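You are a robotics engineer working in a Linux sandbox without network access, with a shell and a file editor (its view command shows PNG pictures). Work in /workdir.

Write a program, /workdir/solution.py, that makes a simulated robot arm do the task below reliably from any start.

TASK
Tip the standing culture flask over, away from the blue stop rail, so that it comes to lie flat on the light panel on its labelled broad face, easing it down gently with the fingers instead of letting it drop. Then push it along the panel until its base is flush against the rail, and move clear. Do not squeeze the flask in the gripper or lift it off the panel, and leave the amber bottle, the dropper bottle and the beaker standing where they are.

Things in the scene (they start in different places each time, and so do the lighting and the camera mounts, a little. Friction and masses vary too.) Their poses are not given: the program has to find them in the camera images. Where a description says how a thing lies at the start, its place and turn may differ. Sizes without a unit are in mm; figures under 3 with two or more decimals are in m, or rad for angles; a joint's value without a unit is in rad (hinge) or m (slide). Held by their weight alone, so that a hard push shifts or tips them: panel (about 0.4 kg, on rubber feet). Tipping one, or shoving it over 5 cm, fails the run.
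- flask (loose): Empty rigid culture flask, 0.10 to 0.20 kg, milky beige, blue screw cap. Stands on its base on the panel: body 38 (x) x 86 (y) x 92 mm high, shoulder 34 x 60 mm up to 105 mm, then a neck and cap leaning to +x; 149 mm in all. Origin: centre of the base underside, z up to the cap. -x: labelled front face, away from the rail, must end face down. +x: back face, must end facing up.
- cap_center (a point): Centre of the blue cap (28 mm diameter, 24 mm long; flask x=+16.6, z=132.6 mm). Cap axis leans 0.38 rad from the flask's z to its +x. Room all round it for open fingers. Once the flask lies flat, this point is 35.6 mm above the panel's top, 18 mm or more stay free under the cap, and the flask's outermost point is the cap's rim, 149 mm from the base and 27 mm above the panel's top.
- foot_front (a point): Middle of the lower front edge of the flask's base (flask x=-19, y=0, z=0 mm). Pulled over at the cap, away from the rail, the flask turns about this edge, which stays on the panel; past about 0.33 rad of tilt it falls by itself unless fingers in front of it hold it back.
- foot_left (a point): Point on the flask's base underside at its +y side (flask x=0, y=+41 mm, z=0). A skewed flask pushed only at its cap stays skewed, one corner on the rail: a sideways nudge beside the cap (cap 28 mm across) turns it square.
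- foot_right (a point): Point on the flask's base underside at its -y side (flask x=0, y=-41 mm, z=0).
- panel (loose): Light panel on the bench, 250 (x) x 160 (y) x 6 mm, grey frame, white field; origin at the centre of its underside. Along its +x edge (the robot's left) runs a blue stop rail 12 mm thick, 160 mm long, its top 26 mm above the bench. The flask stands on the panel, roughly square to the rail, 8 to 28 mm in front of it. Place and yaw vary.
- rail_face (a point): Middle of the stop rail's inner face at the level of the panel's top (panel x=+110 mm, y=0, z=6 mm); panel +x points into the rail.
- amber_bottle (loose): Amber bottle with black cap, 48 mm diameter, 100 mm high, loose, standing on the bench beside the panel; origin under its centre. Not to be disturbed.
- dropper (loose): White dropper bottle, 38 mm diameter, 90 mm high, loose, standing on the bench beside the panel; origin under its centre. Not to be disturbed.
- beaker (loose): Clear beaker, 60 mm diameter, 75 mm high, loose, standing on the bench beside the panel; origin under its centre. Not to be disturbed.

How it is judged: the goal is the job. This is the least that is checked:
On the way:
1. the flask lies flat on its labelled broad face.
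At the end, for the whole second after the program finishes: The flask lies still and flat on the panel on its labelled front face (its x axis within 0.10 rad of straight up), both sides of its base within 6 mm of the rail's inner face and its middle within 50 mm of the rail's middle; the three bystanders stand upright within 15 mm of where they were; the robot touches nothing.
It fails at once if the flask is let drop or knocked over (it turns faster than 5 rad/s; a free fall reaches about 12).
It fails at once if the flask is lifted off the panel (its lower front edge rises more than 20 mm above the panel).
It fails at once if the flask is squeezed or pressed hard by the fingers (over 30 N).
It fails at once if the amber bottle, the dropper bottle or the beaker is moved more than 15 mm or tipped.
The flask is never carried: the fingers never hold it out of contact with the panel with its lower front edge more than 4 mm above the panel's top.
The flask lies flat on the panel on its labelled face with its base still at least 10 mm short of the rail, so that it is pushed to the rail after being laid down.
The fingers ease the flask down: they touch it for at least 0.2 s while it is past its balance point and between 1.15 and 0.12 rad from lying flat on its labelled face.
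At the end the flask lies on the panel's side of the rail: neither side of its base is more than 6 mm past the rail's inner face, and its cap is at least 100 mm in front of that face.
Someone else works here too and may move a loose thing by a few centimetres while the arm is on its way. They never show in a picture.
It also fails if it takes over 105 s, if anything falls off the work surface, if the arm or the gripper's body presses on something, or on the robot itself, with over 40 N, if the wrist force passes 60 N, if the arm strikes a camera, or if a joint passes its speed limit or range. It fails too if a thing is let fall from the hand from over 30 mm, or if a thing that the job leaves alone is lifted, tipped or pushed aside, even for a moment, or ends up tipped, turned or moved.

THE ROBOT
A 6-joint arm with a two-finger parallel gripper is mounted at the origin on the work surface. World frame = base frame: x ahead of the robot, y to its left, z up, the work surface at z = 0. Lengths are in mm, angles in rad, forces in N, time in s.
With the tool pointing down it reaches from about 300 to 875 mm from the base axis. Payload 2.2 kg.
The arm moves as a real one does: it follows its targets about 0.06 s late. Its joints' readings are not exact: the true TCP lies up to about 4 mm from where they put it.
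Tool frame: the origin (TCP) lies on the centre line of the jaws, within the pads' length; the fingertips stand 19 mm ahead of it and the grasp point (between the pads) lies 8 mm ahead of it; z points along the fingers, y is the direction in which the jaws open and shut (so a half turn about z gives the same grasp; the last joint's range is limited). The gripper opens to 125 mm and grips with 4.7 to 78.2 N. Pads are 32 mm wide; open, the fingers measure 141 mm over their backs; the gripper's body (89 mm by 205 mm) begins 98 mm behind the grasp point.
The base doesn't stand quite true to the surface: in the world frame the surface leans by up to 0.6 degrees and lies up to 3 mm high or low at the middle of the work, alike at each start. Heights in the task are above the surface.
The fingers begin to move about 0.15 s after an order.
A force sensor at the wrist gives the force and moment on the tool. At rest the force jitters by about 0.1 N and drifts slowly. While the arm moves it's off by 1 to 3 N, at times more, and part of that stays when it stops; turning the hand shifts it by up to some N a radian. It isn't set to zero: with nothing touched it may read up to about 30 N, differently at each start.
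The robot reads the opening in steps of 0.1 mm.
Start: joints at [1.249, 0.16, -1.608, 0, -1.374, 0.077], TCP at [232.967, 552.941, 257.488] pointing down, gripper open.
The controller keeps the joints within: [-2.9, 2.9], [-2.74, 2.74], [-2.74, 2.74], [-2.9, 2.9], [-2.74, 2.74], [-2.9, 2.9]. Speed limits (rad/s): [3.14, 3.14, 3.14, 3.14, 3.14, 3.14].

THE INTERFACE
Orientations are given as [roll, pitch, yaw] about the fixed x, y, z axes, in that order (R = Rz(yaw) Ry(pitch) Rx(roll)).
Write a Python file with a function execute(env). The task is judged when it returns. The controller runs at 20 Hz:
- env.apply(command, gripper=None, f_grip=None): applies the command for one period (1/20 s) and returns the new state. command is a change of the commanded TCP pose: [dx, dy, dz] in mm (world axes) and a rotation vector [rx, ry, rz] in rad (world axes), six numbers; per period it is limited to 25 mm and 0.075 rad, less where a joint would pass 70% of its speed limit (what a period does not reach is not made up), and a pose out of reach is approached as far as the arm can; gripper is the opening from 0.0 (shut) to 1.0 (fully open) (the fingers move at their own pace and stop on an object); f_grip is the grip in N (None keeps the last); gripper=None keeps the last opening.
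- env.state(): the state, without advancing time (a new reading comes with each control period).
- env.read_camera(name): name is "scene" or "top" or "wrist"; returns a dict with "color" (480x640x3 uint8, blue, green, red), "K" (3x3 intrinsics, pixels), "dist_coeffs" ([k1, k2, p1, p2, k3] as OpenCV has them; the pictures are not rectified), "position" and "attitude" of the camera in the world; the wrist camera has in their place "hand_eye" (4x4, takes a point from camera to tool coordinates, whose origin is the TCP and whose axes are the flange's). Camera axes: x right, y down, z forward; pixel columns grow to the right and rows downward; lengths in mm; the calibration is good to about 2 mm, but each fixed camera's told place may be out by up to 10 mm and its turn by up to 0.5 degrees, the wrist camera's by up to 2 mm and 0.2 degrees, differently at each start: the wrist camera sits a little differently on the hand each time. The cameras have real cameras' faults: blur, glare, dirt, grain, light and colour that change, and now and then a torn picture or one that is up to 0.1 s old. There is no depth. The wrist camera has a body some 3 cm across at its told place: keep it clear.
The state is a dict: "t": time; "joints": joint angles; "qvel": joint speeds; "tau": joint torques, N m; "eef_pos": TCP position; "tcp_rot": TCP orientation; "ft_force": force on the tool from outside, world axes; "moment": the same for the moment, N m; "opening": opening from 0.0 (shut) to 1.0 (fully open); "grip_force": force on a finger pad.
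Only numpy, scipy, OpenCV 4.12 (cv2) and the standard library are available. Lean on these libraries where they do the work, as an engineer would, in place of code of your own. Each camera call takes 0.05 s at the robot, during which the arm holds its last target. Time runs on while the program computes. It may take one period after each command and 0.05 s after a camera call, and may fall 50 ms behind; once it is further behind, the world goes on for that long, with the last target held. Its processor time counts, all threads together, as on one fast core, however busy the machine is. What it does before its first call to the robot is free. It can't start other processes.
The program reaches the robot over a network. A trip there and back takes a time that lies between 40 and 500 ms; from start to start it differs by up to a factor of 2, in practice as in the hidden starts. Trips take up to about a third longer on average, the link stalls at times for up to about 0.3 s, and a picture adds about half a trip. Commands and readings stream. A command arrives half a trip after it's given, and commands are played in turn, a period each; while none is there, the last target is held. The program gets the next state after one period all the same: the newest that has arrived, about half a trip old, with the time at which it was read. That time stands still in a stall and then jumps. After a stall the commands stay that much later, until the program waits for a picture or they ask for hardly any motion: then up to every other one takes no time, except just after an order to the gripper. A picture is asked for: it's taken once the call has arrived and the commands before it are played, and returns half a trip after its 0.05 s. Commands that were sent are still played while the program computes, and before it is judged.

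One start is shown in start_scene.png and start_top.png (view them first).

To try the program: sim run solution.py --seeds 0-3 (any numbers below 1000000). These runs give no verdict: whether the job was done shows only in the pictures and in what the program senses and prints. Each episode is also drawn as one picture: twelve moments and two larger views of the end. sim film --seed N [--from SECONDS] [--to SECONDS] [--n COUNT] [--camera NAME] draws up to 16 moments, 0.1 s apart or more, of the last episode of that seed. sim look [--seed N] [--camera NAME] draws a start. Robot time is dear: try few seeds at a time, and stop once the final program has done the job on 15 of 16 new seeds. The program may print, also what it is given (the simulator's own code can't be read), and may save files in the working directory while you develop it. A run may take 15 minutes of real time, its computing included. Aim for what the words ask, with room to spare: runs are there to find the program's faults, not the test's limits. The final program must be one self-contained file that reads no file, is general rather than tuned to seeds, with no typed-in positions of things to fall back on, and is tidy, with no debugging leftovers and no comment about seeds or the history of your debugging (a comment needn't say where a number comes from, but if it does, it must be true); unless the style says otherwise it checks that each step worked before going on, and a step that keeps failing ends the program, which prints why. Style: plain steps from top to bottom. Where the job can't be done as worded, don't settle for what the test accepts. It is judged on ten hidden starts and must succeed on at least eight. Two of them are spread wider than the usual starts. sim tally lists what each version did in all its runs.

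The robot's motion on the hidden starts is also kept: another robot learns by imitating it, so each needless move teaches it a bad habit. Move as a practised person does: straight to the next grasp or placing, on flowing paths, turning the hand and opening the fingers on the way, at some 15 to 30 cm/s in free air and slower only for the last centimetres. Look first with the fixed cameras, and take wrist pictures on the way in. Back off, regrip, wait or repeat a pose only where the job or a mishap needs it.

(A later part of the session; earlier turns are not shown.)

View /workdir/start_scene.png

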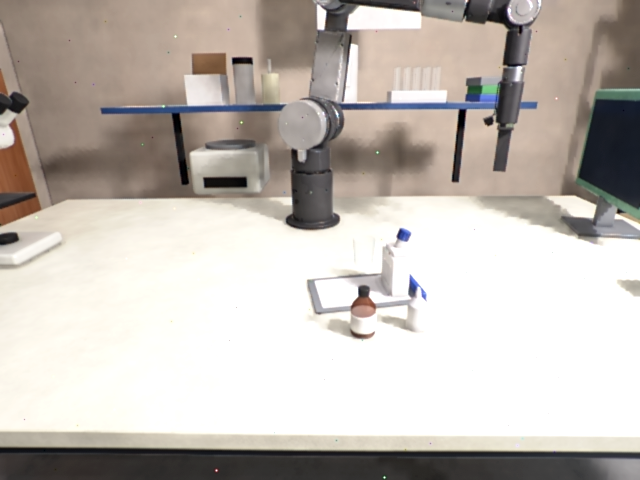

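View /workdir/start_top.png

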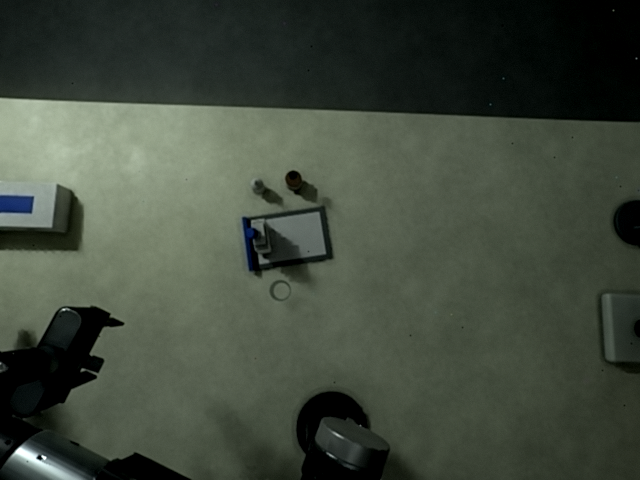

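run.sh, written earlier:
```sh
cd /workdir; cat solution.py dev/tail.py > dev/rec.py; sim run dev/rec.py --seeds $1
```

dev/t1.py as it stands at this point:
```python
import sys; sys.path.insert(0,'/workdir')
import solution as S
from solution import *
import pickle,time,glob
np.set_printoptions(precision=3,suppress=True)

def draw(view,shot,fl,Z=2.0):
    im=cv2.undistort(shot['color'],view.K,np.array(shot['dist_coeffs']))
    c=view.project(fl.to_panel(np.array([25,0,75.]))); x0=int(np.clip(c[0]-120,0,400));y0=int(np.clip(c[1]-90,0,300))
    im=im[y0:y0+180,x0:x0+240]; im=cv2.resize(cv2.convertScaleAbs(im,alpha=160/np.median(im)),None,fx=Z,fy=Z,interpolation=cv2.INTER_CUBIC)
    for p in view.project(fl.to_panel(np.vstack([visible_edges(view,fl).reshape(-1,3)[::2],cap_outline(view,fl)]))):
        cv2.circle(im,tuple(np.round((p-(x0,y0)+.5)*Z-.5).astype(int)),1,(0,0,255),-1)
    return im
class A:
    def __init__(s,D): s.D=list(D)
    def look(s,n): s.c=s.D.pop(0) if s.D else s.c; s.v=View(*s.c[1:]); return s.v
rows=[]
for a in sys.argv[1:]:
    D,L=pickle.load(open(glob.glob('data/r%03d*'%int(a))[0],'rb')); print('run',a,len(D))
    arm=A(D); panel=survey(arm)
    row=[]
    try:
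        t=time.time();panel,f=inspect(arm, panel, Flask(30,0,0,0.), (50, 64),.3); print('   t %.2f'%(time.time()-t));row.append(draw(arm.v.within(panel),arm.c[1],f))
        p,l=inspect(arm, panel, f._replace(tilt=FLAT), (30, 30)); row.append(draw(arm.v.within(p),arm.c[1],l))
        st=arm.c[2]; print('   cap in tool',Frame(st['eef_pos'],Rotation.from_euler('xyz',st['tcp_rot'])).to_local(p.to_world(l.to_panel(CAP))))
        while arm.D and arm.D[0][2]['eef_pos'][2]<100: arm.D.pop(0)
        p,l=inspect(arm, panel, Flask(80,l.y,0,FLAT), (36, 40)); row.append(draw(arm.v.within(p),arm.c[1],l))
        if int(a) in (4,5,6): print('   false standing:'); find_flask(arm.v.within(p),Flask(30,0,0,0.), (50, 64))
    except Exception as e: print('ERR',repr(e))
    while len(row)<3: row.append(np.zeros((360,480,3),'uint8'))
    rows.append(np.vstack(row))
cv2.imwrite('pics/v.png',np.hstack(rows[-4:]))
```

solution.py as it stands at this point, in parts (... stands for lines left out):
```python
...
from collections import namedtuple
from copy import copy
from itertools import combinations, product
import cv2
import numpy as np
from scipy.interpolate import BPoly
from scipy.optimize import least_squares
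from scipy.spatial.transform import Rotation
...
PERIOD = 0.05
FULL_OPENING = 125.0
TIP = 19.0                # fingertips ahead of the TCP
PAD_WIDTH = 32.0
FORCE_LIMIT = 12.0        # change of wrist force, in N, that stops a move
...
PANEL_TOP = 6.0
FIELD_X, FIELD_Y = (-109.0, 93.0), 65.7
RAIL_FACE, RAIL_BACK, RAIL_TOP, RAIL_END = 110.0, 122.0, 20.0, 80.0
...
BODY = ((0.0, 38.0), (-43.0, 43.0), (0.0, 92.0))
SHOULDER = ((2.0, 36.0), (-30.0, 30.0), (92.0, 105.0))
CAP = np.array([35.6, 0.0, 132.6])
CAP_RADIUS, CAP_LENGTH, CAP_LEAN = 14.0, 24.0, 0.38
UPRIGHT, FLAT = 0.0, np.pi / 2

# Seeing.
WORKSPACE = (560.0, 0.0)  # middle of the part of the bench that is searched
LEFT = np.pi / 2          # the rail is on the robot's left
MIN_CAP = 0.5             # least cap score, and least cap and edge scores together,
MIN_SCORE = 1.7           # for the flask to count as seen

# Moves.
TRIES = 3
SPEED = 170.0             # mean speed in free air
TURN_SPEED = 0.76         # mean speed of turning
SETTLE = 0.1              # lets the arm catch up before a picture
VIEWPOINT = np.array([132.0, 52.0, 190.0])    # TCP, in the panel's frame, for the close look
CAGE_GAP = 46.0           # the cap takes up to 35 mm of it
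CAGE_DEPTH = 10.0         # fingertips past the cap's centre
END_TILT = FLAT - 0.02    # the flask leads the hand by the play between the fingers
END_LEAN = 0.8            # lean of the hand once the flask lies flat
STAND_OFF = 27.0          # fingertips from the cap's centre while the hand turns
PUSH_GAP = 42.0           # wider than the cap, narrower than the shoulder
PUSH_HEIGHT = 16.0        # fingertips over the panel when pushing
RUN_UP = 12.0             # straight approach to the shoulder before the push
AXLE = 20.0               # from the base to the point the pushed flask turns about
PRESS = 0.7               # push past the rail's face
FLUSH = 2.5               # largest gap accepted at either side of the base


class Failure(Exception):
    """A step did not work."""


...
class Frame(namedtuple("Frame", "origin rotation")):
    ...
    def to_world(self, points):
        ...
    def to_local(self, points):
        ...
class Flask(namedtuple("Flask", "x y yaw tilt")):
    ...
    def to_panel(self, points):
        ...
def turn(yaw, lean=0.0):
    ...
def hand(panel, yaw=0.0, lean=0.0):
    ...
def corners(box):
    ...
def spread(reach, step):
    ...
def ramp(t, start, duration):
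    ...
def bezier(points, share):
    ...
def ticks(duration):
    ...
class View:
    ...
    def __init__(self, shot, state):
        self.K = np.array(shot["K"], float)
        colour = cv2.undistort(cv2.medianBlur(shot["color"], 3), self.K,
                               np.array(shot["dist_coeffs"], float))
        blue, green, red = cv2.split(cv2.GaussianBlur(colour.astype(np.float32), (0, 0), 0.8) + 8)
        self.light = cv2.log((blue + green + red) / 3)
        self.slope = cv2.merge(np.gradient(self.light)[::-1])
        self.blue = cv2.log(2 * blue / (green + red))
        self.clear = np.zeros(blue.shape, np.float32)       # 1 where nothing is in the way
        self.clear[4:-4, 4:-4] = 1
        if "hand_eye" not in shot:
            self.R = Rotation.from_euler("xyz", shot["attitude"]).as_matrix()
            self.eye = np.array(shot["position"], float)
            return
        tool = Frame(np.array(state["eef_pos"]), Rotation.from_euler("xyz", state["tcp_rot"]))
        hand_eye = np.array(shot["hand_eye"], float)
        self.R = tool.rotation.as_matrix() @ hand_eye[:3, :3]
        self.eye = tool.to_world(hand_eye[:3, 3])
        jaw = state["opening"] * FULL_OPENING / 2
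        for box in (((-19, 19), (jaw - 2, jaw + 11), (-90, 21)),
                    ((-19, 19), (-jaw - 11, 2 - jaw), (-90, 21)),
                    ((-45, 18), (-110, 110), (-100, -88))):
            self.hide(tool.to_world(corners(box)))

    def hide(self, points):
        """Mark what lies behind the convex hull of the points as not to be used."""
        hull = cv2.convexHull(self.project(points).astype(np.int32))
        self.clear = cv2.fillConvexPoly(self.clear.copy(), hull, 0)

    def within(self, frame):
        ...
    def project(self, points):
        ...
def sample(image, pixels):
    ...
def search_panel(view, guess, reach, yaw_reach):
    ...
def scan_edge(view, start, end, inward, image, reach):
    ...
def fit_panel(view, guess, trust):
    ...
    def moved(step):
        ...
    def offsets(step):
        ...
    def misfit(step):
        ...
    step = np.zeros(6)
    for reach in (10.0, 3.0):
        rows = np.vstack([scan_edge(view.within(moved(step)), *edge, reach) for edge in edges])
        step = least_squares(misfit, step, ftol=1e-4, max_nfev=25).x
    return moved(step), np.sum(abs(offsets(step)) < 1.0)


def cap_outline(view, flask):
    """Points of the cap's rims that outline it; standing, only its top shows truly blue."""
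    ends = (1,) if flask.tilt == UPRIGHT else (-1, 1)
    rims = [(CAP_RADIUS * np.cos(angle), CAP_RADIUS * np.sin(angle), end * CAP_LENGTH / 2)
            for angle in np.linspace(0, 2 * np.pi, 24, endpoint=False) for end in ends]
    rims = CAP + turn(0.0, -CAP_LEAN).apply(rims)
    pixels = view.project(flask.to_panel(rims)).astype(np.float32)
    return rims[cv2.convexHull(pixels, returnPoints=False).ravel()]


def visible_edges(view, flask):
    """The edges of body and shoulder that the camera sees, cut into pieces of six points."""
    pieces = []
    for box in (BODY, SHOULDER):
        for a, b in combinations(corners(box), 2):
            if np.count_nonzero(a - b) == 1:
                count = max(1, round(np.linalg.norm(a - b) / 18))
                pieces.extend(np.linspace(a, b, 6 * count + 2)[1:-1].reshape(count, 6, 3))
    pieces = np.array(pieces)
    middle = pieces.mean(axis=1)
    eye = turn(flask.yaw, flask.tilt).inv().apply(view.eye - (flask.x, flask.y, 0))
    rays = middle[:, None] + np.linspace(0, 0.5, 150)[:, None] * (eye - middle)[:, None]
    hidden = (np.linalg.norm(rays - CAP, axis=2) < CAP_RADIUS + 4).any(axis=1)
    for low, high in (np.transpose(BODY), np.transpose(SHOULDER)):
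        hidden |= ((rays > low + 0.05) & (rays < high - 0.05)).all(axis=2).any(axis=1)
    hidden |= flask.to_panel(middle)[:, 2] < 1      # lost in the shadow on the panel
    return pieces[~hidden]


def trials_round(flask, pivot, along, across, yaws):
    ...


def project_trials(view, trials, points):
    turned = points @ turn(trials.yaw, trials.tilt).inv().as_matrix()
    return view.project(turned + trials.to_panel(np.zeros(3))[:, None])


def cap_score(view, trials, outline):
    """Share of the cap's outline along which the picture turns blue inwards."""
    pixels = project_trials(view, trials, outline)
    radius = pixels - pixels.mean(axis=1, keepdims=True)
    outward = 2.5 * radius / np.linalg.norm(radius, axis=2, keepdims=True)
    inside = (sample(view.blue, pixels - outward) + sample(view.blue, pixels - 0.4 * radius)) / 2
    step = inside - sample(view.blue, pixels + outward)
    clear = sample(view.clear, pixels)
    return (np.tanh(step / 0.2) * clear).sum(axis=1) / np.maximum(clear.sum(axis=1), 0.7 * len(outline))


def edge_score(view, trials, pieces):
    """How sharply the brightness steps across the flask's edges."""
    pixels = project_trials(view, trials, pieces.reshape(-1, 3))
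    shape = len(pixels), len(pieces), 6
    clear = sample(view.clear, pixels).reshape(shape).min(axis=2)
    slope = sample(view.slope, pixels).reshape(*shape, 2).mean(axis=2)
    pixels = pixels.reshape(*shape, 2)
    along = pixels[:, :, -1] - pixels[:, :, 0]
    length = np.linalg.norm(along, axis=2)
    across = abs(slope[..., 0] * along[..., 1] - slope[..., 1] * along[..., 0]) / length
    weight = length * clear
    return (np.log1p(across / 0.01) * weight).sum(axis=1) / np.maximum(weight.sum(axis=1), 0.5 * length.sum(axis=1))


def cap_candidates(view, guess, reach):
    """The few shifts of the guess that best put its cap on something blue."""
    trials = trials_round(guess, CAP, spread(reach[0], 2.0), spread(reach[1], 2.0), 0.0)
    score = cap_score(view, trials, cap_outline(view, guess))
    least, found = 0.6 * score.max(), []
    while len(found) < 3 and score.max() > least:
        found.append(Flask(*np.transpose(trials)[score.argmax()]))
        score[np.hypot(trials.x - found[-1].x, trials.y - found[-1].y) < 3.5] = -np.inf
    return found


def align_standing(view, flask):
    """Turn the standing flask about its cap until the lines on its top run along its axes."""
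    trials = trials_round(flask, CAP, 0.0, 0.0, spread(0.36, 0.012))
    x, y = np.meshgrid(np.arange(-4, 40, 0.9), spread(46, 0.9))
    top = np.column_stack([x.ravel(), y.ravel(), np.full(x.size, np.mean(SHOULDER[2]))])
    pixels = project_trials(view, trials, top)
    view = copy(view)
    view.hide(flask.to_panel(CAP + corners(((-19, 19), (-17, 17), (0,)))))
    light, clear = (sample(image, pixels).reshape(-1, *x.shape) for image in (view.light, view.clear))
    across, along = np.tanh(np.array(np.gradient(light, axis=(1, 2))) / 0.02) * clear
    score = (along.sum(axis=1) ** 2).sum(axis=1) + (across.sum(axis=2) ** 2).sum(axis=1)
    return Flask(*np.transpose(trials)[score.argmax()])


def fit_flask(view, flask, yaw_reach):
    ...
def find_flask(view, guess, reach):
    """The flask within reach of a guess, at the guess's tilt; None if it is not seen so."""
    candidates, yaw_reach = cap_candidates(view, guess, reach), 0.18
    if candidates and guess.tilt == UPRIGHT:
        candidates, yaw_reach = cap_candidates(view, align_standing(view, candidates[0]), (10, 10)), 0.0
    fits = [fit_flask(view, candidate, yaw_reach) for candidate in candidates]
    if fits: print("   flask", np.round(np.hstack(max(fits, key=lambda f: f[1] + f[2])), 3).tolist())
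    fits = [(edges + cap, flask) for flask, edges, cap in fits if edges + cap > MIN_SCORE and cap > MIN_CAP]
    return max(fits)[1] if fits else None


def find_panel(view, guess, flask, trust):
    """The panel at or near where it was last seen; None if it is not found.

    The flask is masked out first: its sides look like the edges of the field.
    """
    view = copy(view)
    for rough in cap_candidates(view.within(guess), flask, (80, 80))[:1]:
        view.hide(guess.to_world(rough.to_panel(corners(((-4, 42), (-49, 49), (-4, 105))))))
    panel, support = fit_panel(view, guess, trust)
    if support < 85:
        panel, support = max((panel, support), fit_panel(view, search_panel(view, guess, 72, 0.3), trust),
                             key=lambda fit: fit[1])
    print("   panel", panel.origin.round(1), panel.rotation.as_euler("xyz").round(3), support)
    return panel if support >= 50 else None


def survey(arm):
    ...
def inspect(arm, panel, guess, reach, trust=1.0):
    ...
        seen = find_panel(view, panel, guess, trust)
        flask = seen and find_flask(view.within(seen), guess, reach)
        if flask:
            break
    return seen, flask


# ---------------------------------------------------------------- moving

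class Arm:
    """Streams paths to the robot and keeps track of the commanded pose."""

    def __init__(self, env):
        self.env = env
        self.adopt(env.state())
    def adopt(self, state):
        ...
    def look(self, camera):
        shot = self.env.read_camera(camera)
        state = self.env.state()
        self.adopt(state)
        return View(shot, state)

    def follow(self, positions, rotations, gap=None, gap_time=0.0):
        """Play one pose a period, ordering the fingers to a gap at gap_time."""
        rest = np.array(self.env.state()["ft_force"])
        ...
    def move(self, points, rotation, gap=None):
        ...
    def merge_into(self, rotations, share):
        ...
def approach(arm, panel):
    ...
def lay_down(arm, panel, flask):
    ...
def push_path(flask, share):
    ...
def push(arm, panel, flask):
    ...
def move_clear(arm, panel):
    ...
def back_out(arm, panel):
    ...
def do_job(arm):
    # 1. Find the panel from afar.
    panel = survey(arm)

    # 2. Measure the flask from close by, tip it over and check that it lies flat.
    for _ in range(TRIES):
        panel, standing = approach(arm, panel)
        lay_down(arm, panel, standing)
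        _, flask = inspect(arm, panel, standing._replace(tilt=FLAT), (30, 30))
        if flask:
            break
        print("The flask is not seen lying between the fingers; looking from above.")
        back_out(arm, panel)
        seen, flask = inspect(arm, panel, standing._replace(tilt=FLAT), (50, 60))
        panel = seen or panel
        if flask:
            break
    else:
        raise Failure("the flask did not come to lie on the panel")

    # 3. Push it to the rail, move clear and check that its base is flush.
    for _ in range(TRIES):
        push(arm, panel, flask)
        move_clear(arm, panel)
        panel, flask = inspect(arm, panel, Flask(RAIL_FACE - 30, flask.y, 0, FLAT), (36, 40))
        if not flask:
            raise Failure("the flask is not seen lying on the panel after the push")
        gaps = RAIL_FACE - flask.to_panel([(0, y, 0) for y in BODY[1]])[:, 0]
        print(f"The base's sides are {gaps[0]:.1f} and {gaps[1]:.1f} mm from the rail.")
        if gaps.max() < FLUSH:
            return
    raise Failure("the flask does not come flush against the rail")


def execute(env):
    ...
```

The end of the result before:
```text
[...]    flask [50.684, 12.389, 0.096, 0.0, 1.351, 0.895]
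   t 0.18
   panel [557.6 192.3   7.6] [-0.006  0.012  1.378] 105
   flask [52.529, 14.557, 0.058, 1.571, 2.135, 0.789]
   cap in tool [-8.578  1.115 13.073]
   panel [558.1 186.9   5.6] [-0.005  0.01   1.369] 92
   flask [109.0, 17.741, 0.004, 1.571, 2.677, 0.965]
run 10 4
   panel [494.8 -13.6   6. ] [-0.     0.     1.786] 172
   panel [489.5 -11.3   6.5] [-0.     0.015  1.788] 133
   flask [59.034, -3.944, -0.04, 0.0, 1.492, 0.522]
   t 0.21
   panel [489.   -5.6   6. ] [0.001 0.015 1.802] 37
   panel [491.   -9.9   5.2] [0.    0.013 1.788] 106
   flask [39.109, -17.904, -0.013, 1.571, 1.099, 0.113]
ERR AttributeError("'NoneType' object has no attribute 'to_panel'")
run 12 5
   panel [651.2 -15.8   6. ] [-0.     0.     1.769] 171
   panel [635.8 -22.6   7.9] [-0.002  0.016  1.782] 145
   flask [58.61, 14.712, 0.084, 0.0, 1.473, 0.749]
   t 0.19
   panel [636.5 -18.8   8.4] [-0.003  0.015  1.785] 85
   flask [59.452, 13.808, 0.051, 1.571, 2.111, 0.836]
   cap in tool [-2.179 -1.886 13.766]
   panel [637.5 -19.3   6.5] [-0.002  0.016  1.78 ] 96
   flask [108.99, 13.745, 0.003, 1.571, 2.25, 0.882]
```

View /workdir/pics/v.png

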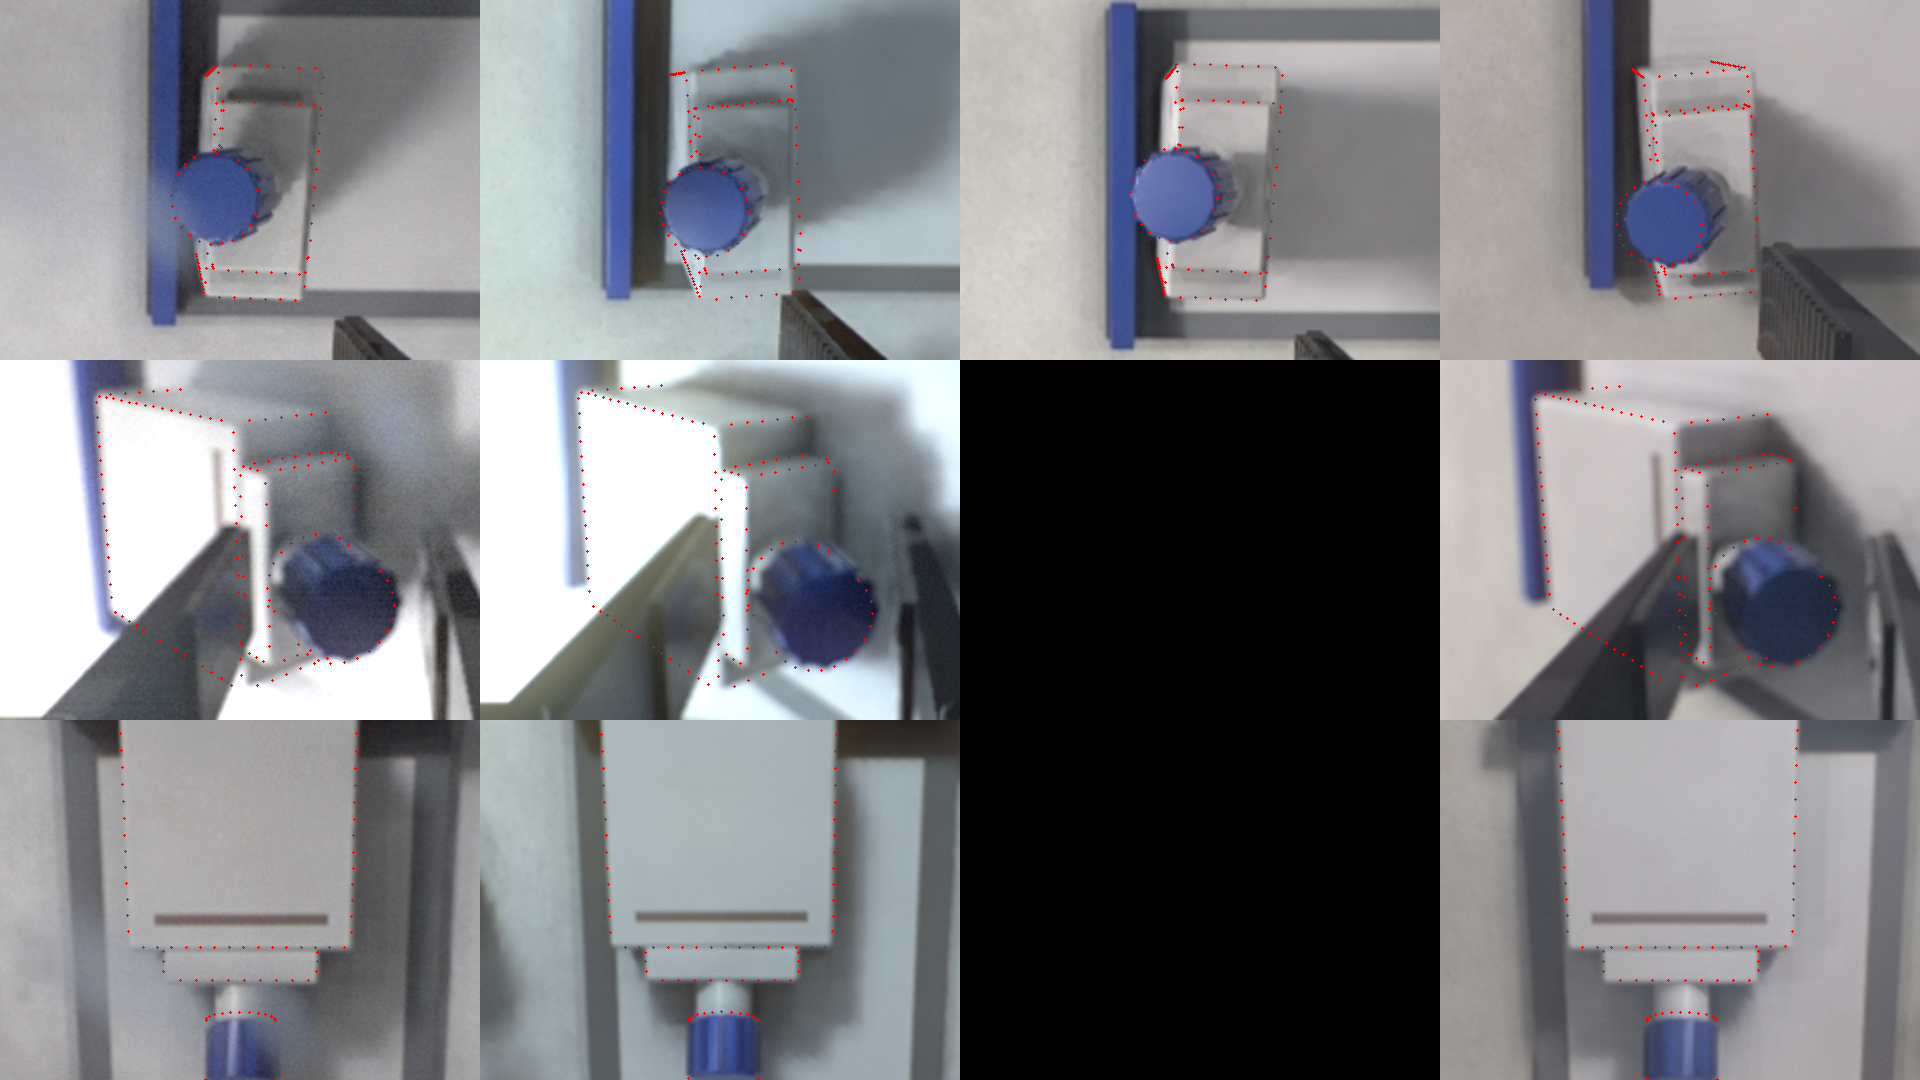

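```bash
cd /workdir; python3 - <<'E'
import sys; sys.path.insert(0,'/workdir')
from solution import *
import pickle,glob
im=[]
for a,i,u,v0 in ((2,1,312,292),(8,1,335,190),(9,1,350,202),(10,1,345,195),(11,1,368,218),(9,2,290,297),(2,2,282,310)):
    D,L=pickle.load(open(glob.glob('/workdir/data/r%03d*'%a)[0],'rb')); v=View(*D[i][1:])
    b=v.blue[v0-45:v0+45,u-45:u+45]-np.median(v.blue[v.clear>0]); print(a,np.median(v.blue[v.clear>0]),b[45,45],b.max())
    c=D[i][1]['color'][v0-45:v0+45,u-45:u+45]
    im.append(cv2.resize(np.vstack([c,cv2.applyColorMap(np.clip(b*255+25,0,255).astype('uint8'),cv2.COLORMAP_TURBO)]),None,fx=3,fy=3))
cv2.imwrite('pics/v.png',np.hstack(im))
E
```

View /workdir/pics/v.png

```text
2 -0.061599176 0.292887 0.6272515
8 -0.050579503 0.50771767 0.70112437
9 0.0011642352 0.6406842 0.6794577
10 -0.036955327 0.5298846 0.72960913
11 0.02726049 0.51193905 0.69718593
9 0.005687246 0.36312738 0.52572197
2 -0.052486993 0.37926528 0.44914892
```

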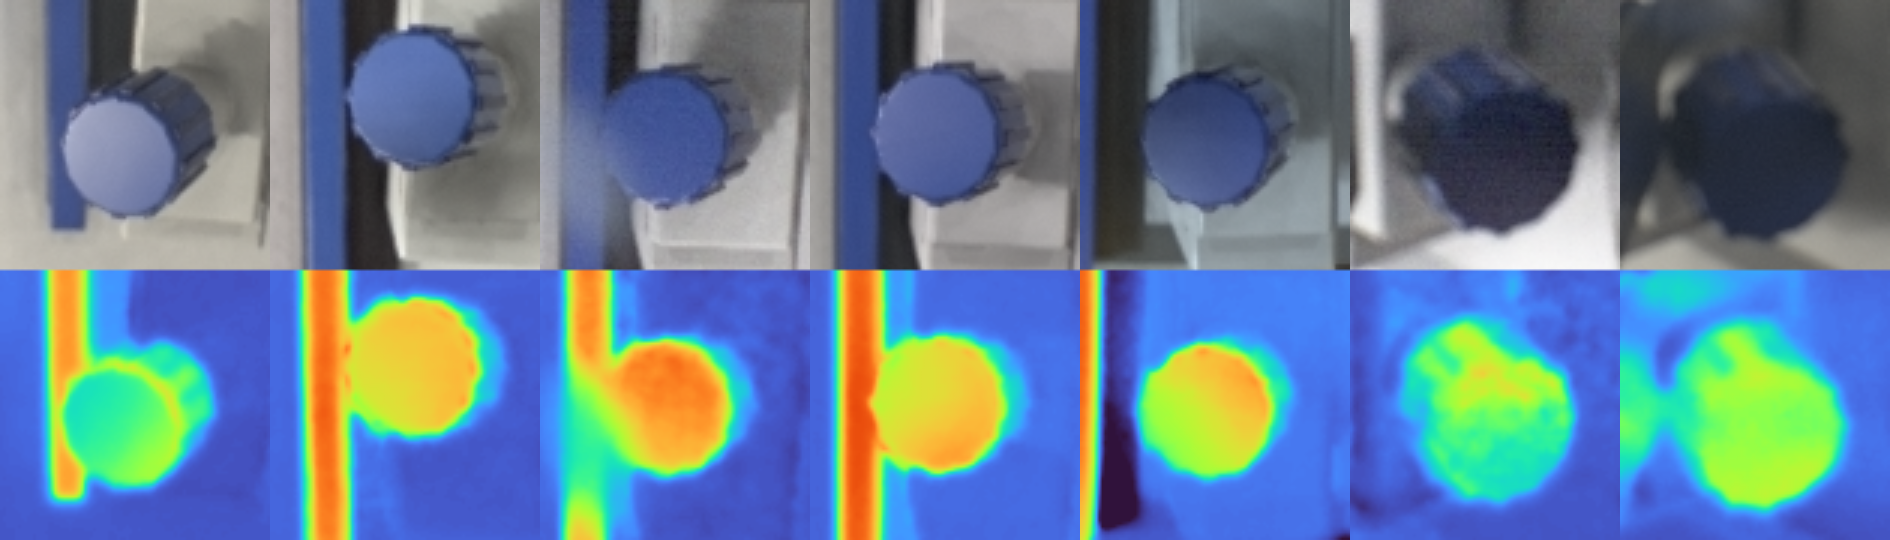

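```bash
cd /workdir; python3 - <<'E'
s=open('solution.py').read()
a=s.index('def cap_outline'); b=s.index('def visible_edges')
s=s[:a]+'''def cap_rings(view, flask):
    """Three rings of flask points: just outside the cap's outline, just inside, and well inside."""
    axis = turn(0.0, -CAP_LEAN)
    rims = np.array([(CAP_RADIUS * np.cos(angle), CAP_RADIUS * np.sin(angle), end * CAP_LENGTH / 2)
                     for angle in np.linspace(0, 2 * np.pi, 24, endpoint=False) for end in (-1, 1)])
    pixels = view.project(flask.to_panel(CAP + axis.apply(rims))).astype(np.float32)
    outline = rims[cv2.convexHull(pixels, returnPoints=False).ravel()]
    rings = np.array([scale * outline for scale in (1.14, 0.86, 0.5)])
    if flask.tilt == UPRIGHT:
        rings[1:, :, 2] = CAP_LENGTH / 2        # from above, only the cap's top shows truly blue
    return CAP + axis.apply(rings.reshape(-1, 3))


'''+s[b:]
a=s.index('def cap_score'); b=s.index('def edge_score')
s=s[:a]+'''def cap_score(view, trials, rings):
    """Share of the cap's outline along which the picture turns blue inwards."""
    pixels = project_trials(view, trials, rings)
    outside, inside, core = np.split(sample(view.blue, pixels), 3, axis=1)
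    clear = np.min(np.split(sample(view.clear, pixels), 3, axis=1), axis=0)
    step = np.tanh((np.minimum(inside, core) - outside) / 0.2).clip(-0.2)
    return (step * clear).sum(axis=1) / np.maximum(clear.sum(axis=1), 0.7 * clear.shape[1])


'''+s[b:]
s=s.replace("cap_outline(","cap_rings(")
s=s.replace('''# ---------------------------------------------------------------- moving
''','''def confirm_lying(arm, panel, standing):
    """The flask as it lies between the fingers; None if it is not seen so."""
    for _ in range(2):
        flask = find_flask(arm.look("wrist").within(panel), standing._replace(tilt=FLAT), (30, 20))
        if flask:
            # So slanting a view shows the flask's heading well, but not its distance.
            return flask._replace(x=min(flask.x, standing.x))
    return None


# ---------------------------------------------------------------- moving
''')
s=s.replace("_, flask = inspect(arm, panel, standing._replace(tilt=FLAT), (30, 30))","flask = confirm_lying(arm, panel, standing)")
s=s.replace("support >= 50","support >= 60")
open('solution.py','w').write(s)
s=open('dev/t1.py').read()
s=s.replace("cap_outline(view,fl)","cap_rings(view,fl)[:20]").replace("p,l=inspect(arm, panel, f._replace(tilt=FLAT), (30, 30));","p=panel;l=confirm_lying(arm,panel,f);")
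s=s.replace("        while arm.D and","        print('   false standing in lean view:'); find_flask(arm.v.within(p),f,(30,30))\n        while arm.D and").replace("if int(a) in (4,5,6): print","print")
s=s.replace("        p=panel;","        print('   false lying:'); find_flask(arm.v.within(panel),f._replace(tilt=FLAT),(50,60))\n        p=panel;")
open('dev/t1.py','w').write(s)
E
python3 dev/t1.py 1 2 3 4 5 6 7 8 9 11 10 12 | grep -v "panel" | awk '/false/{printf "%s",$0;next}1'
```

```text
run 1 5
   flask [51.006, -3.374, -0.012, 0.0, 1.582, 0.844]
   t 0.28
   false lying:   flask [57.494, -34.256, 0.149, 1.571, 0.441, 0.126]
   flask [60.906, -5.166, -0.038, 1.571, 1.993, 0.974]
   cap in tool [-3.91  -0.854  9.187]
   false standing in lean view:   flask [55.217, 15.845, 0.36, 0.0, 0.137, 0.009]
   flask [107.348, -4.999, -0.053, 1.571, 1.778, 0.966]
   false standing:   flask [-18.48, 15.705, -0.032, 0.0, 0.547, 0.5]
run 2 5
   flask [59.11, 10.788, -0.084, 0.0, 1.85, 0.614]
   t 0.26
   false lying:   flask [25.535, -39.952, -0.028, 1.571, 0.959, 0.147]
   flask [64.749, 10.588, -0.073, 1.571, 2.083, 0.819]
   cap in tool [-13.056  -1.059   9.759]
   false standing in lean view:   flask [41.035, 63.799, -0.456, 0.0, 0.132, 0.111]
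   flask [104.546, 6.714, -0.12, 1.571, 1.92, 0.843]
   false standing:   flask [-19.483, -59.418, -0.036, 0.0, 0.299, 0.784]
run 3 5
   flask [56.079, 10.362, -0.072, 0.0, 1.612, 0.953]
   t 0.25
   false lying:   flask [28.408, -19.264, 0.006, 1.571, 0.893, 0.152]
   flask [65.437, 10.563, -0.083, 1.571, 1.984, 0.818]
   cap in tool [0.029 0.679 9.957]
   false standing in lean view:   flask [13.68, 7.813, 0.192, 0.0, 0.28, 0.464]
   flask [107.261, 20.014, 0.06, 1.571, 2.111, 0.851]
   false standing:   flask [1.009, -52.778, 0.02, 0.0, 0.415, 0.705]
run 4 8
   flask [56.045, -4.216, -0.052, 0.0, 1.562, 0.958]
   t 0.21
   false lying:   flask [27.722, -32.384, 0.001, 1.571, 0.884, 0.196]
   flask [64.535, -3.4, -0.056, 1.571, 2.169, 0.906]
   cap in tool [-3.4    0.586  9.212]
   false standing in lean view:   flask [15.36, -8.322, 0.272, 0.0, 0.313, 0.168]
   flask [53.75, -4.035, -0.064, 1.571, 1.501, 0.9]
   false standing:   flask [70.184, -46.889, -0.096, 0.0, 0.778, 0.312]
run 5 10
   flask [48.577, -1.167, -0.06, 0.0, 1.419, 0.932]
   t 0.21
   false lying:   flask [30.806, 9.848, -0.003, 1.571, 0.989, 0.076]
   flask [54.598, -1.799, -0.052, 1.571, 2.356, 0.865]
   cap in tool [3.238 2.142 8.694]
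   false standing in lean view:   flask [46.42, 0.172, -0.042, 1.571, 1.386, 0.839]
   false standing:   flask [68.785, 21.512, 0.132, 0.0, 0.719, 0.498]
run 6 13
   flask [47.592, -3.439, -0.072, 0.0, 1.323, 0.927]
   t 0.20
   false lying:   flask [29.428, -35.307, -0.008, 1.571, 0.984, 0.107]
   flask [53.247, -4.402, -0.102, 1.571, 2.124, 0.866]
   cap in tool [7.215 2.904 8.381]
   false standing in lean view:   flask [44.77, -3.299, -0.105, 1.571, 1.642, 0.941]
   false standing:   flask [68.187, 19.361, 0.108, 0.0, 0.814, 0.458]
run 7 4
   flask [47.113, -3.165, -0.076, 0.0, 1.318, 0.989]
   t 0.18
   false lying:   flask [25.987, 14.392, 0.006, 1.571, 0.727, 0.157]
   flask [54.447, -4.147, -0.091, 1.571, 2.085, 0.94]
   cap in tool [-1.343 -0.374 10.616]
   false standing in lean view:   flask [23.157, 4.173, 0.26, 0.0, 0.298, 0.0]
   flask [109.0, -5.331, -0.004, 1.571, 2.554, 0.903]
   false standing:   flask [49.501, 27.199, 0.0, 0.0, 0.163, 0.612]
run 8 5
   flask [56.041, -3.792, -0.048, 0.0, 1.837, 0.729]
   t 0.26
   false lying:   flask [26.679, -30.764, -0.006, 1.571, 0.903, 0.193]
   flask [26.179, -18.264, -0.006, 1.571, 0.8, 0.186]
   flask [65.462, -2.727, -0.051, 1.571, 2.122, 0.907]
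   cap in tool [-1.997  0.198  9.975]
   false standing in lean view:   flask [14.636, 8.834, 0.308, 0.0, 0.291, 0.273]
   flask [109.0, -2.727, 0.0, 1.571, 2.529, 0.88]
   false standing:   flask [54.146, 18.286, 0.096, 0.0, 0.455, 0.326]
run 9 4
   flask [63.006, 5.626, -0.012, 0.0, 1.934, 0.655]
   t 0.25
   false lying:   flask [27.419, -19.798, -0.03, 1.571, 0.706, 0.167]
   flask [67.913, 6.518, -0.034, 1.571, 1.976, 0.666]
   cap in tool [-4.629  2.721 10.776]
   false standing in lean view:   flask [45.717, 3.345, 0.36, 0.0, 0.256, 0.026]
   flask [109.49, 5.955, 0.003, 1.571, 2.321, 0.628]
   false standing:   flask [50.533, -29.491, -0.048, 0.0, 0.391, 0.432]
run 11 4
   flask [52.184, 12.889, 0.096, 0.0, 1.48, 0.87]
   t 0.27
   false lying:   flask [27.225, -30.6, 0.024, 1.571, 0.688, 0.148]
   flask [57.006, 15.925, 0.066, 1.571, 2.117, 0.691]
   cap in tool [-8.69   4.791  8.784]
   false standing in lean view:   flask [70.625, 43.693, 0.452, 0.0, 0.179, 0.158]
   flask [108.99, 17.862, 0.003, 1.571, 2.681, 0.89]
   false standing:   flask [51.006, -27.374, -0.012, 0.0, 0.315, 0.436]
run 10 4
   flask [63.016, -4.447, -0.024, 0.0, 1.684, 0.575]
   t 0.31
   false lying:   flask [27.472, -19.883, -0.027, 1.571, 0.729, 0.163]
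   flask [68.524, -5.079, -0.016, 1.571, 2.243, 0.899]
   cap in tool [ 0.384 -0.319 13.226]
   false standing in lean view:   flask [22.073, 1.747, 0.348, 0.0, 0.235, 0.16]
   flask [109.5, -5.763, -0.004, 1.571, 2.213, 0.911]
   false standing:   flask [51.516, 28.447, 0.024, 0.0, 0.109, 0.497]
run 12 5
   flask [58.61, 14.712, 0.084, 0.0, 1.473, 0.782]
   t 0.31
   false lying:   flask [26.995, -31.795, 0.027, 1.571, 0.548, 0.12]
   flask [63.384, 12.743, 0.054, 1.571, 2.037, 0.826]
   cap in tool [-2.856  1.485 11.087]
   false standing in lean view:   flask [44.535, 41.201, 0.456, 0.0, 0.166, 0.185]
   flask [109.0, 13.927, 0.004, 1.571, 2.249, 0.763]
   false standing:   flask [50.016, -27.947, -0.024, 0.0, 0.2, 0.485]
```

```bash
cd /workdir; python3 - <<'E'
s=open('solution.py').read()
a=s.index('def cap_rings'); b=s.index('def visible_edges')
s=s[:a]+'''def cap_rings(view, flask):
    """Three rings of flask points: just outside the cap's outline, just inside, and well inside."""
    ends = (1,) if flask.tilt == UPRIGHT else (-1, 1)       # from above, only its top shows truly blue
    rims = [(CAP_RADIUS * np.cos(angle), CAP_RADIUS * np.sin(angle), end * CAP_LENGTH / 2)
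            for angle in np.linspace(0, 2 * np.pi, 24, endpoint=False) for end in ends]
    rims = CAP + turn(0.0, -CAP_LEAN).apply(rims)
    pixels = view.project(flask.to_panel(rims)).astype(np.float32)
    outline, middle = rims[cv2.convexHull(pixels, returnPoints=False).ravel()], rims.mean(axis=0)
    return np.vstack([middle + scale * (outline - middle) for scale in (1.15, 0.88, 0.5)])


'''+s[b:]
s=s.replace('''    candidates, yaw_reach = cap_candidates(view, guess, reach), 0.18
''','''    if guess.tilt == UPRIGHT:
        view = view.without(corners(((RAIL_FACE - 1, RAIL_BACK + 1), (-RAIL_END, RAIL_END), (0, RAIL_TOP))))
    candidates, yaw_reach = cap_candidates(view, guess, reach), 0.18
''')
s=s.replace('''            self.hide(tool.to_world(corners(box)))

    def hide(self, points):
        """Mark what lies behind the convex hull of the points as not to be used."""
        hull = cv2.convexHull(self.project(points).astype(np.int32))
        self.clear = cv2.fillConvexPoly(self.clear.copy(), hull, 0)
''','''            self.clear = self.without(tool.to_world(corners(box))).clear

    def without(self, points):
        """The same view, with the convex hull of the points masked out."""
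        view = copy(self)
        hull = cv2.convexHull(self.project(points).astype(np.int32))
        view.clear = cv2.fillConvexPoly(self.clear.copy(), hull, 0)
        return view
''')
s=s.replace("    view = copy(view)\n    view.hide(","    view = view.without(").replace("    view = copy(view)\n    for rough","    for rough").replace("        view.hide(guess","        view = view.without(guess")
s=s.replace("MIN_CAP = 0.5 ","MIN_CAP = 0.4 ").replace("MIN_SCORE = 1.7 ","MIN_SCORE = 1.75")
s=s.replace("CAGE_GAP = 46.0","CAGE_GAP = 48.0").replace("FLAT - 0.02 ","FLAT - 0.025")
s=s.replace("for the flask to count","for the flask to count")
open('solution.py','w').write(s)
E
python3 dev/t1.py 1 2 3 4 5 6 7 8 9 11 10 12 | grep -v "panel" | awk '/false/{printf "%s",$0;next}1' | grep -v -e "lean view" -e "cap in" -e "false lying"
```

```text
run 1 5
   flask [51.501, -3.801, 0.0, 0.0, 1.646, 0.867]
   t 0.31
   flask [60.882, -4.898, -0.037, 1.571, 1.994, 0.96]
   flask [107.282, -4.982, -0.052, 1.571, 1.779, 0.947]
   false standing:   flask [-24.983, 17.082, -0.036, 0.0, 0.729, 0.051]
run 2 5
   flask [56.587, 10.485, -0.068, 0.0, 1.705, 0.391]
   flask [0.403, 42.607, 0.276, 0.0, 0.18, 0.22]
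   t 0.58
run 3 5
   flask [56.079, 10.362, -0.072, 0.0, 1.612, 0.924]
   t 0.31
   flask [65.937, 10.563, -0.083, 1.571, 1.997, 0.77]
   flask [107.261, 20.014, 0.06, 1.571, 2.111, 0.824]
   false standing:   flask [-5.983, -54.582, 0.036, 0.0, 0.374, 0.23]
run 4 8
   flask [56.045, -4.216, -0.052, 0.0, 1.562, 0.923]
   t 0.22
   flask [65.054, -2.532, -0.048, 1.571, 2.169, 0.883]
   flask [55.261, -3.983, -0.06, 1.571, 1.616, 0.747]
   false standing:   flask [-0.988, -26.07, -0.028, 0.0, 0.946, 0.016]
run 5 10
   flask [48.077, -1.167, -0.06, 0.0, 1.38, 0.933]
   t 0.19
   flask [54.653, -2.232, -0.057, 1.571, 2.357, 0.839]
   flask [46.42, 0.239, -0.042, 1.571, 1.381, 0.797]
   false standing:   flask [62.033, 24.009, -0.048, 0.0, 0.936, 0.027]
run 6 13
   flask [47.592, -3.439, -0.072, 0.0, 1.324, 0.869]
   t 0.25
   flask [53.247, -4.402, -0.102, 1.571, 2.124, 0.844]
   flask [44.77, -3.299, -0.105, 1.571, 1.641, 0.907]
   false standing:   flask [70.0, 7.5, 0.0, 0.0, 1.032, 0.078]
run 7 4
   flask [46.608, -3.24, -0.072, 0.0, 1.315, 0.984]
   t 0.19
   flask [54.45, -3.723, -0.087, 1.571, 2.08, 0.917]
   flask [108.99, -5.16, -0.003, 1.571, 2.553, 0.868]
   false standing:   flask [43.007, 22.155, -0.024, 0.0, 0.328, 0.058]
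run 8 5
   flask [56.041, -4.292, -0.048, 0.0, 1.83, 0.923]
   t 0.17
   flask [26.192, -18.511, -0.007, 1.571, 0.804, 0.185]
   flask [65.532, -2.976, -0.052, 1.571, 2.127, 0.882]
   false standing:   flask [29.0, 3.0, 0.0, 0.0, 1.223, -0.0]
run 9 4
   flask [60.017, 6.082, -0.036, 0.0, 1.754, 0.933]
   t 0.19
   flask [68.023, 6.766, -0.032, 1.571, 1.994, 0.624]
   flask [109.5, 5.95, 0.004, 1.571, 2.32, 0.577]
   false standing:   flask [-26.983, 33.418, 0.036, 0.0, 0.998, 0.054]
run 11 4
   flask [50.684, 12.389, 0.096, 0.0, 1.351, 0.886]
   t 0.20
   flask [57.401, 16.358, 0.069, 1.571, 2.131, 0.645]
   flask [109.0, 18.042, 0.004, 1.571, 2.674, 0.865]
   false standing:   flask [19.501, -33.301, 0.0, 0.0, 0.407, 0.201]
run 10 4
   flask [60.016, -4.447, -0.024, 0.0, 1.59, 0.914]
   t 0.22
   flask [68.541, -5.51, -0.021, 1.571, 2.233, 0.885]
   flask [109.5, -5.694, -0.004, 1.571, 2.214, 0.869]
   false standing:   flask [33.077, -55.833, 0.06, 0.0, 0.314, 0.055]
run 12 5
   flask [58.61, 14.712, 0.084, 0.0, 1.473, 0.87]
   t 0.33
   flask [63.384, 12.743, 0.054, 1.571, 2.037, 0.797]
   flask [108.0, 13.743, 0.0, 1.571, 2.201, 0.75]
   false standing:   flask [42.503, -25.427, 0.012, 0.0, 0.275, 0.1]
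```

```bash
cd /workdir; python3 - <<'E'
import re
s=open('solution.py').read()
s=re.sub(r'\n *(if fits: )?print\("   .*','',s)
s=s.replace("MIN_CAP = 0.4 ","MIN_CAP = 0.35").replace("PRESS = 0.7  ","PRESS = 1.8  ").replace("FLUSH = 2.5","FLUSH = 3.0")
s=s.replace('''        state = self.env.state()
        self.adopt(state)
''','''        state = self.env.state()
        for _ in range(10):         # after a stall of the link the newest reading may be an old one
            if np.abs(state["qvel"]).max() < 0.04:
                break
            state = self.env.apply(np.zeros(6))
        self.adopt(state)
''')
s=s.replace('''        lay_down(arm, panel, standing)
''','''        print(f"The flask stands {RAIL_FACE - standing.x - BODY[0][1]:.0f} mm from the rail, "
              f"{standing.y:.0f} mm off its middle, turned by {standing.yaw:.2f} rad.")
        lay_down(arm, panel, standing)
''')
s=s.replace('''    # 3. Push it''','''    print(f"It lies {RAIL_FACE - flask.x:.0f} mm from the rail, turned by {flask.yaw:.2f} rad.")

    # 3. Push it''').replace('panel")\n\n    print(f"It','panel")\n    print(f"It')
open('solution.py','w').write(s)
s=open('dev/t1.py').read()
s=s.replace("class A:",'''_ff=S.fit_flask; _fp=S.fit_panel; _F=S.find_flask; _P=S.find_panel; fits=[]; pf=[]
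def ff(*a): r=_ff(*a); fits.append(r); return r
def fp(*a): r=_fp(*a); pf.append(r); return r
def F(*a):
    fits.clear(); r=_F(*a)
    if fits: print('   flask',np.hstack(max(fits,key=lambda f:f[1]+f[2])))
    return r
def P(*a):
    pf.clear(); r=_P(*a); p,n=max(pf,key=lambda f:f[1]); print('   panel',p.origin.round(1),p.rotation.as_euler('xyz'),n); return r
S.fit_flask,S.fit_panel,S.find_flask,S.find_panel=ff,fp,F,P
class A:''')
s='\n'.join(l for l in s.split('\n') if 'false' not in l and "cap in tool" not in l).replace("panel=survey(arm)","panel=survey(arm);print('   top',panel.origin.round(1),panel.rotation.as_euler('xyz'),pf[-1][1], 'Fmax %.1f'%max(np.linalg.norm(l[2]['ft_force']-D[0][2]['ft_force']) for l in L))")
open('dev/t1.py','w').write(s)
E
python3 dev/t1.py 7 8 9 10 11 12 | grep -e top; bash dev/run.sh 10-13
```

```text
   top [478.7 112.6   6. ] [-0.    -0.     1.407] 171 Fmax 2.8
   top [585.7   9.5   6. ] [-0.    -0.     1.252] 163 Fmax 2.9
   top [559.7  37.4   6. ] [-0.    -0.     1.488] 172 Fmax 3.2
   top [494.8 -13.6   6. ] [-0.     0.     1.786] 172 Fmax 2.6
   top [559.8 187.4   6. ] [-0.     0.     1.374] 144 Fmax 3.9
   top [651.2 -15.8   6. ] [-0.     0.     1.769] 171 Fmax 3.6
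seed 10: ran (15.65 s, 0.29 s of it while the program computed)
  peaks (forces smoothed over 0.04 s; joint_speed as a share of its limit): {'wrist_N': 3.13, 'joint_speed': 0.26}
  printed:
    The flask stands 18 mm from the rail, -16 mm off its middle, turned by 0.05 rad.
    It lies 56 mm from the rail, turned by 0.04 rad.
    The base's sides are -0.2 and -0.8 mm from the rail.
    Done.
    saved r016_53901
seed 11: ran (14.79 s, 0.32 s of it while the program computed)
  peaks (forces smoothed over 0.04 s; joint_speed as a share of its limit): {'wrist_N': 1.85, 'joint_speed': 0.35}
  printed:
    The flask stands 24 mm from the rail, 19 mm off its middle, turned by -0.07 rad.
    It lies 62 mm from the rail, turned by -0.06 rad.
    The base's sides are 1.5 and 1.5 mm from the rail.
    Done.
    saved r015_21564
seed 12: ran (15.78 s, 0.31 s of it while the program computed)
  peaks (forces smoothed over 0.04 s; joint_speed as a share of its limit): {'wrist_N': 2.57, 'joint_speed': 0.25}
  printed:
    The flask stands 22 mm from the rail, -10 mm off its middle, turned by -0.06 rad.
    It lies 60 mm from the rail, turned by -0.08 rad.
    The base's sides are 0.2 and -0.2 mm from the rail.
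    Done.
    saved r014_34413
seed 13: ran (14.82 s, 0.32 s of it while the program computed)
  peaks (forces smoothed over 0.04 s; joint_speed as a share of its limit): {'wrist_N': 2.95, 'joint_speed': 0.3}
  printed:
    The flask stands 25 mm from the rail, 21 mm off its middle, turned by -0.08 rad.
    It lies 63 mm from the rail, turned by -0.09 rad.
    The base's sides are 1.1 and 0.9 mm from the rail.
    Done.
    saved r013_51030
seed 10 drawn, picture: /workdir/pics/film_17_10.png
seed 11 drawn, picture: /workdir/pics/film_17_11.png
seed 12 drawn, picture: /workdir/pics/film_17_12.png
seed 13 drawn, picture: /workdir/pics/film_17_13.png
4 run
```

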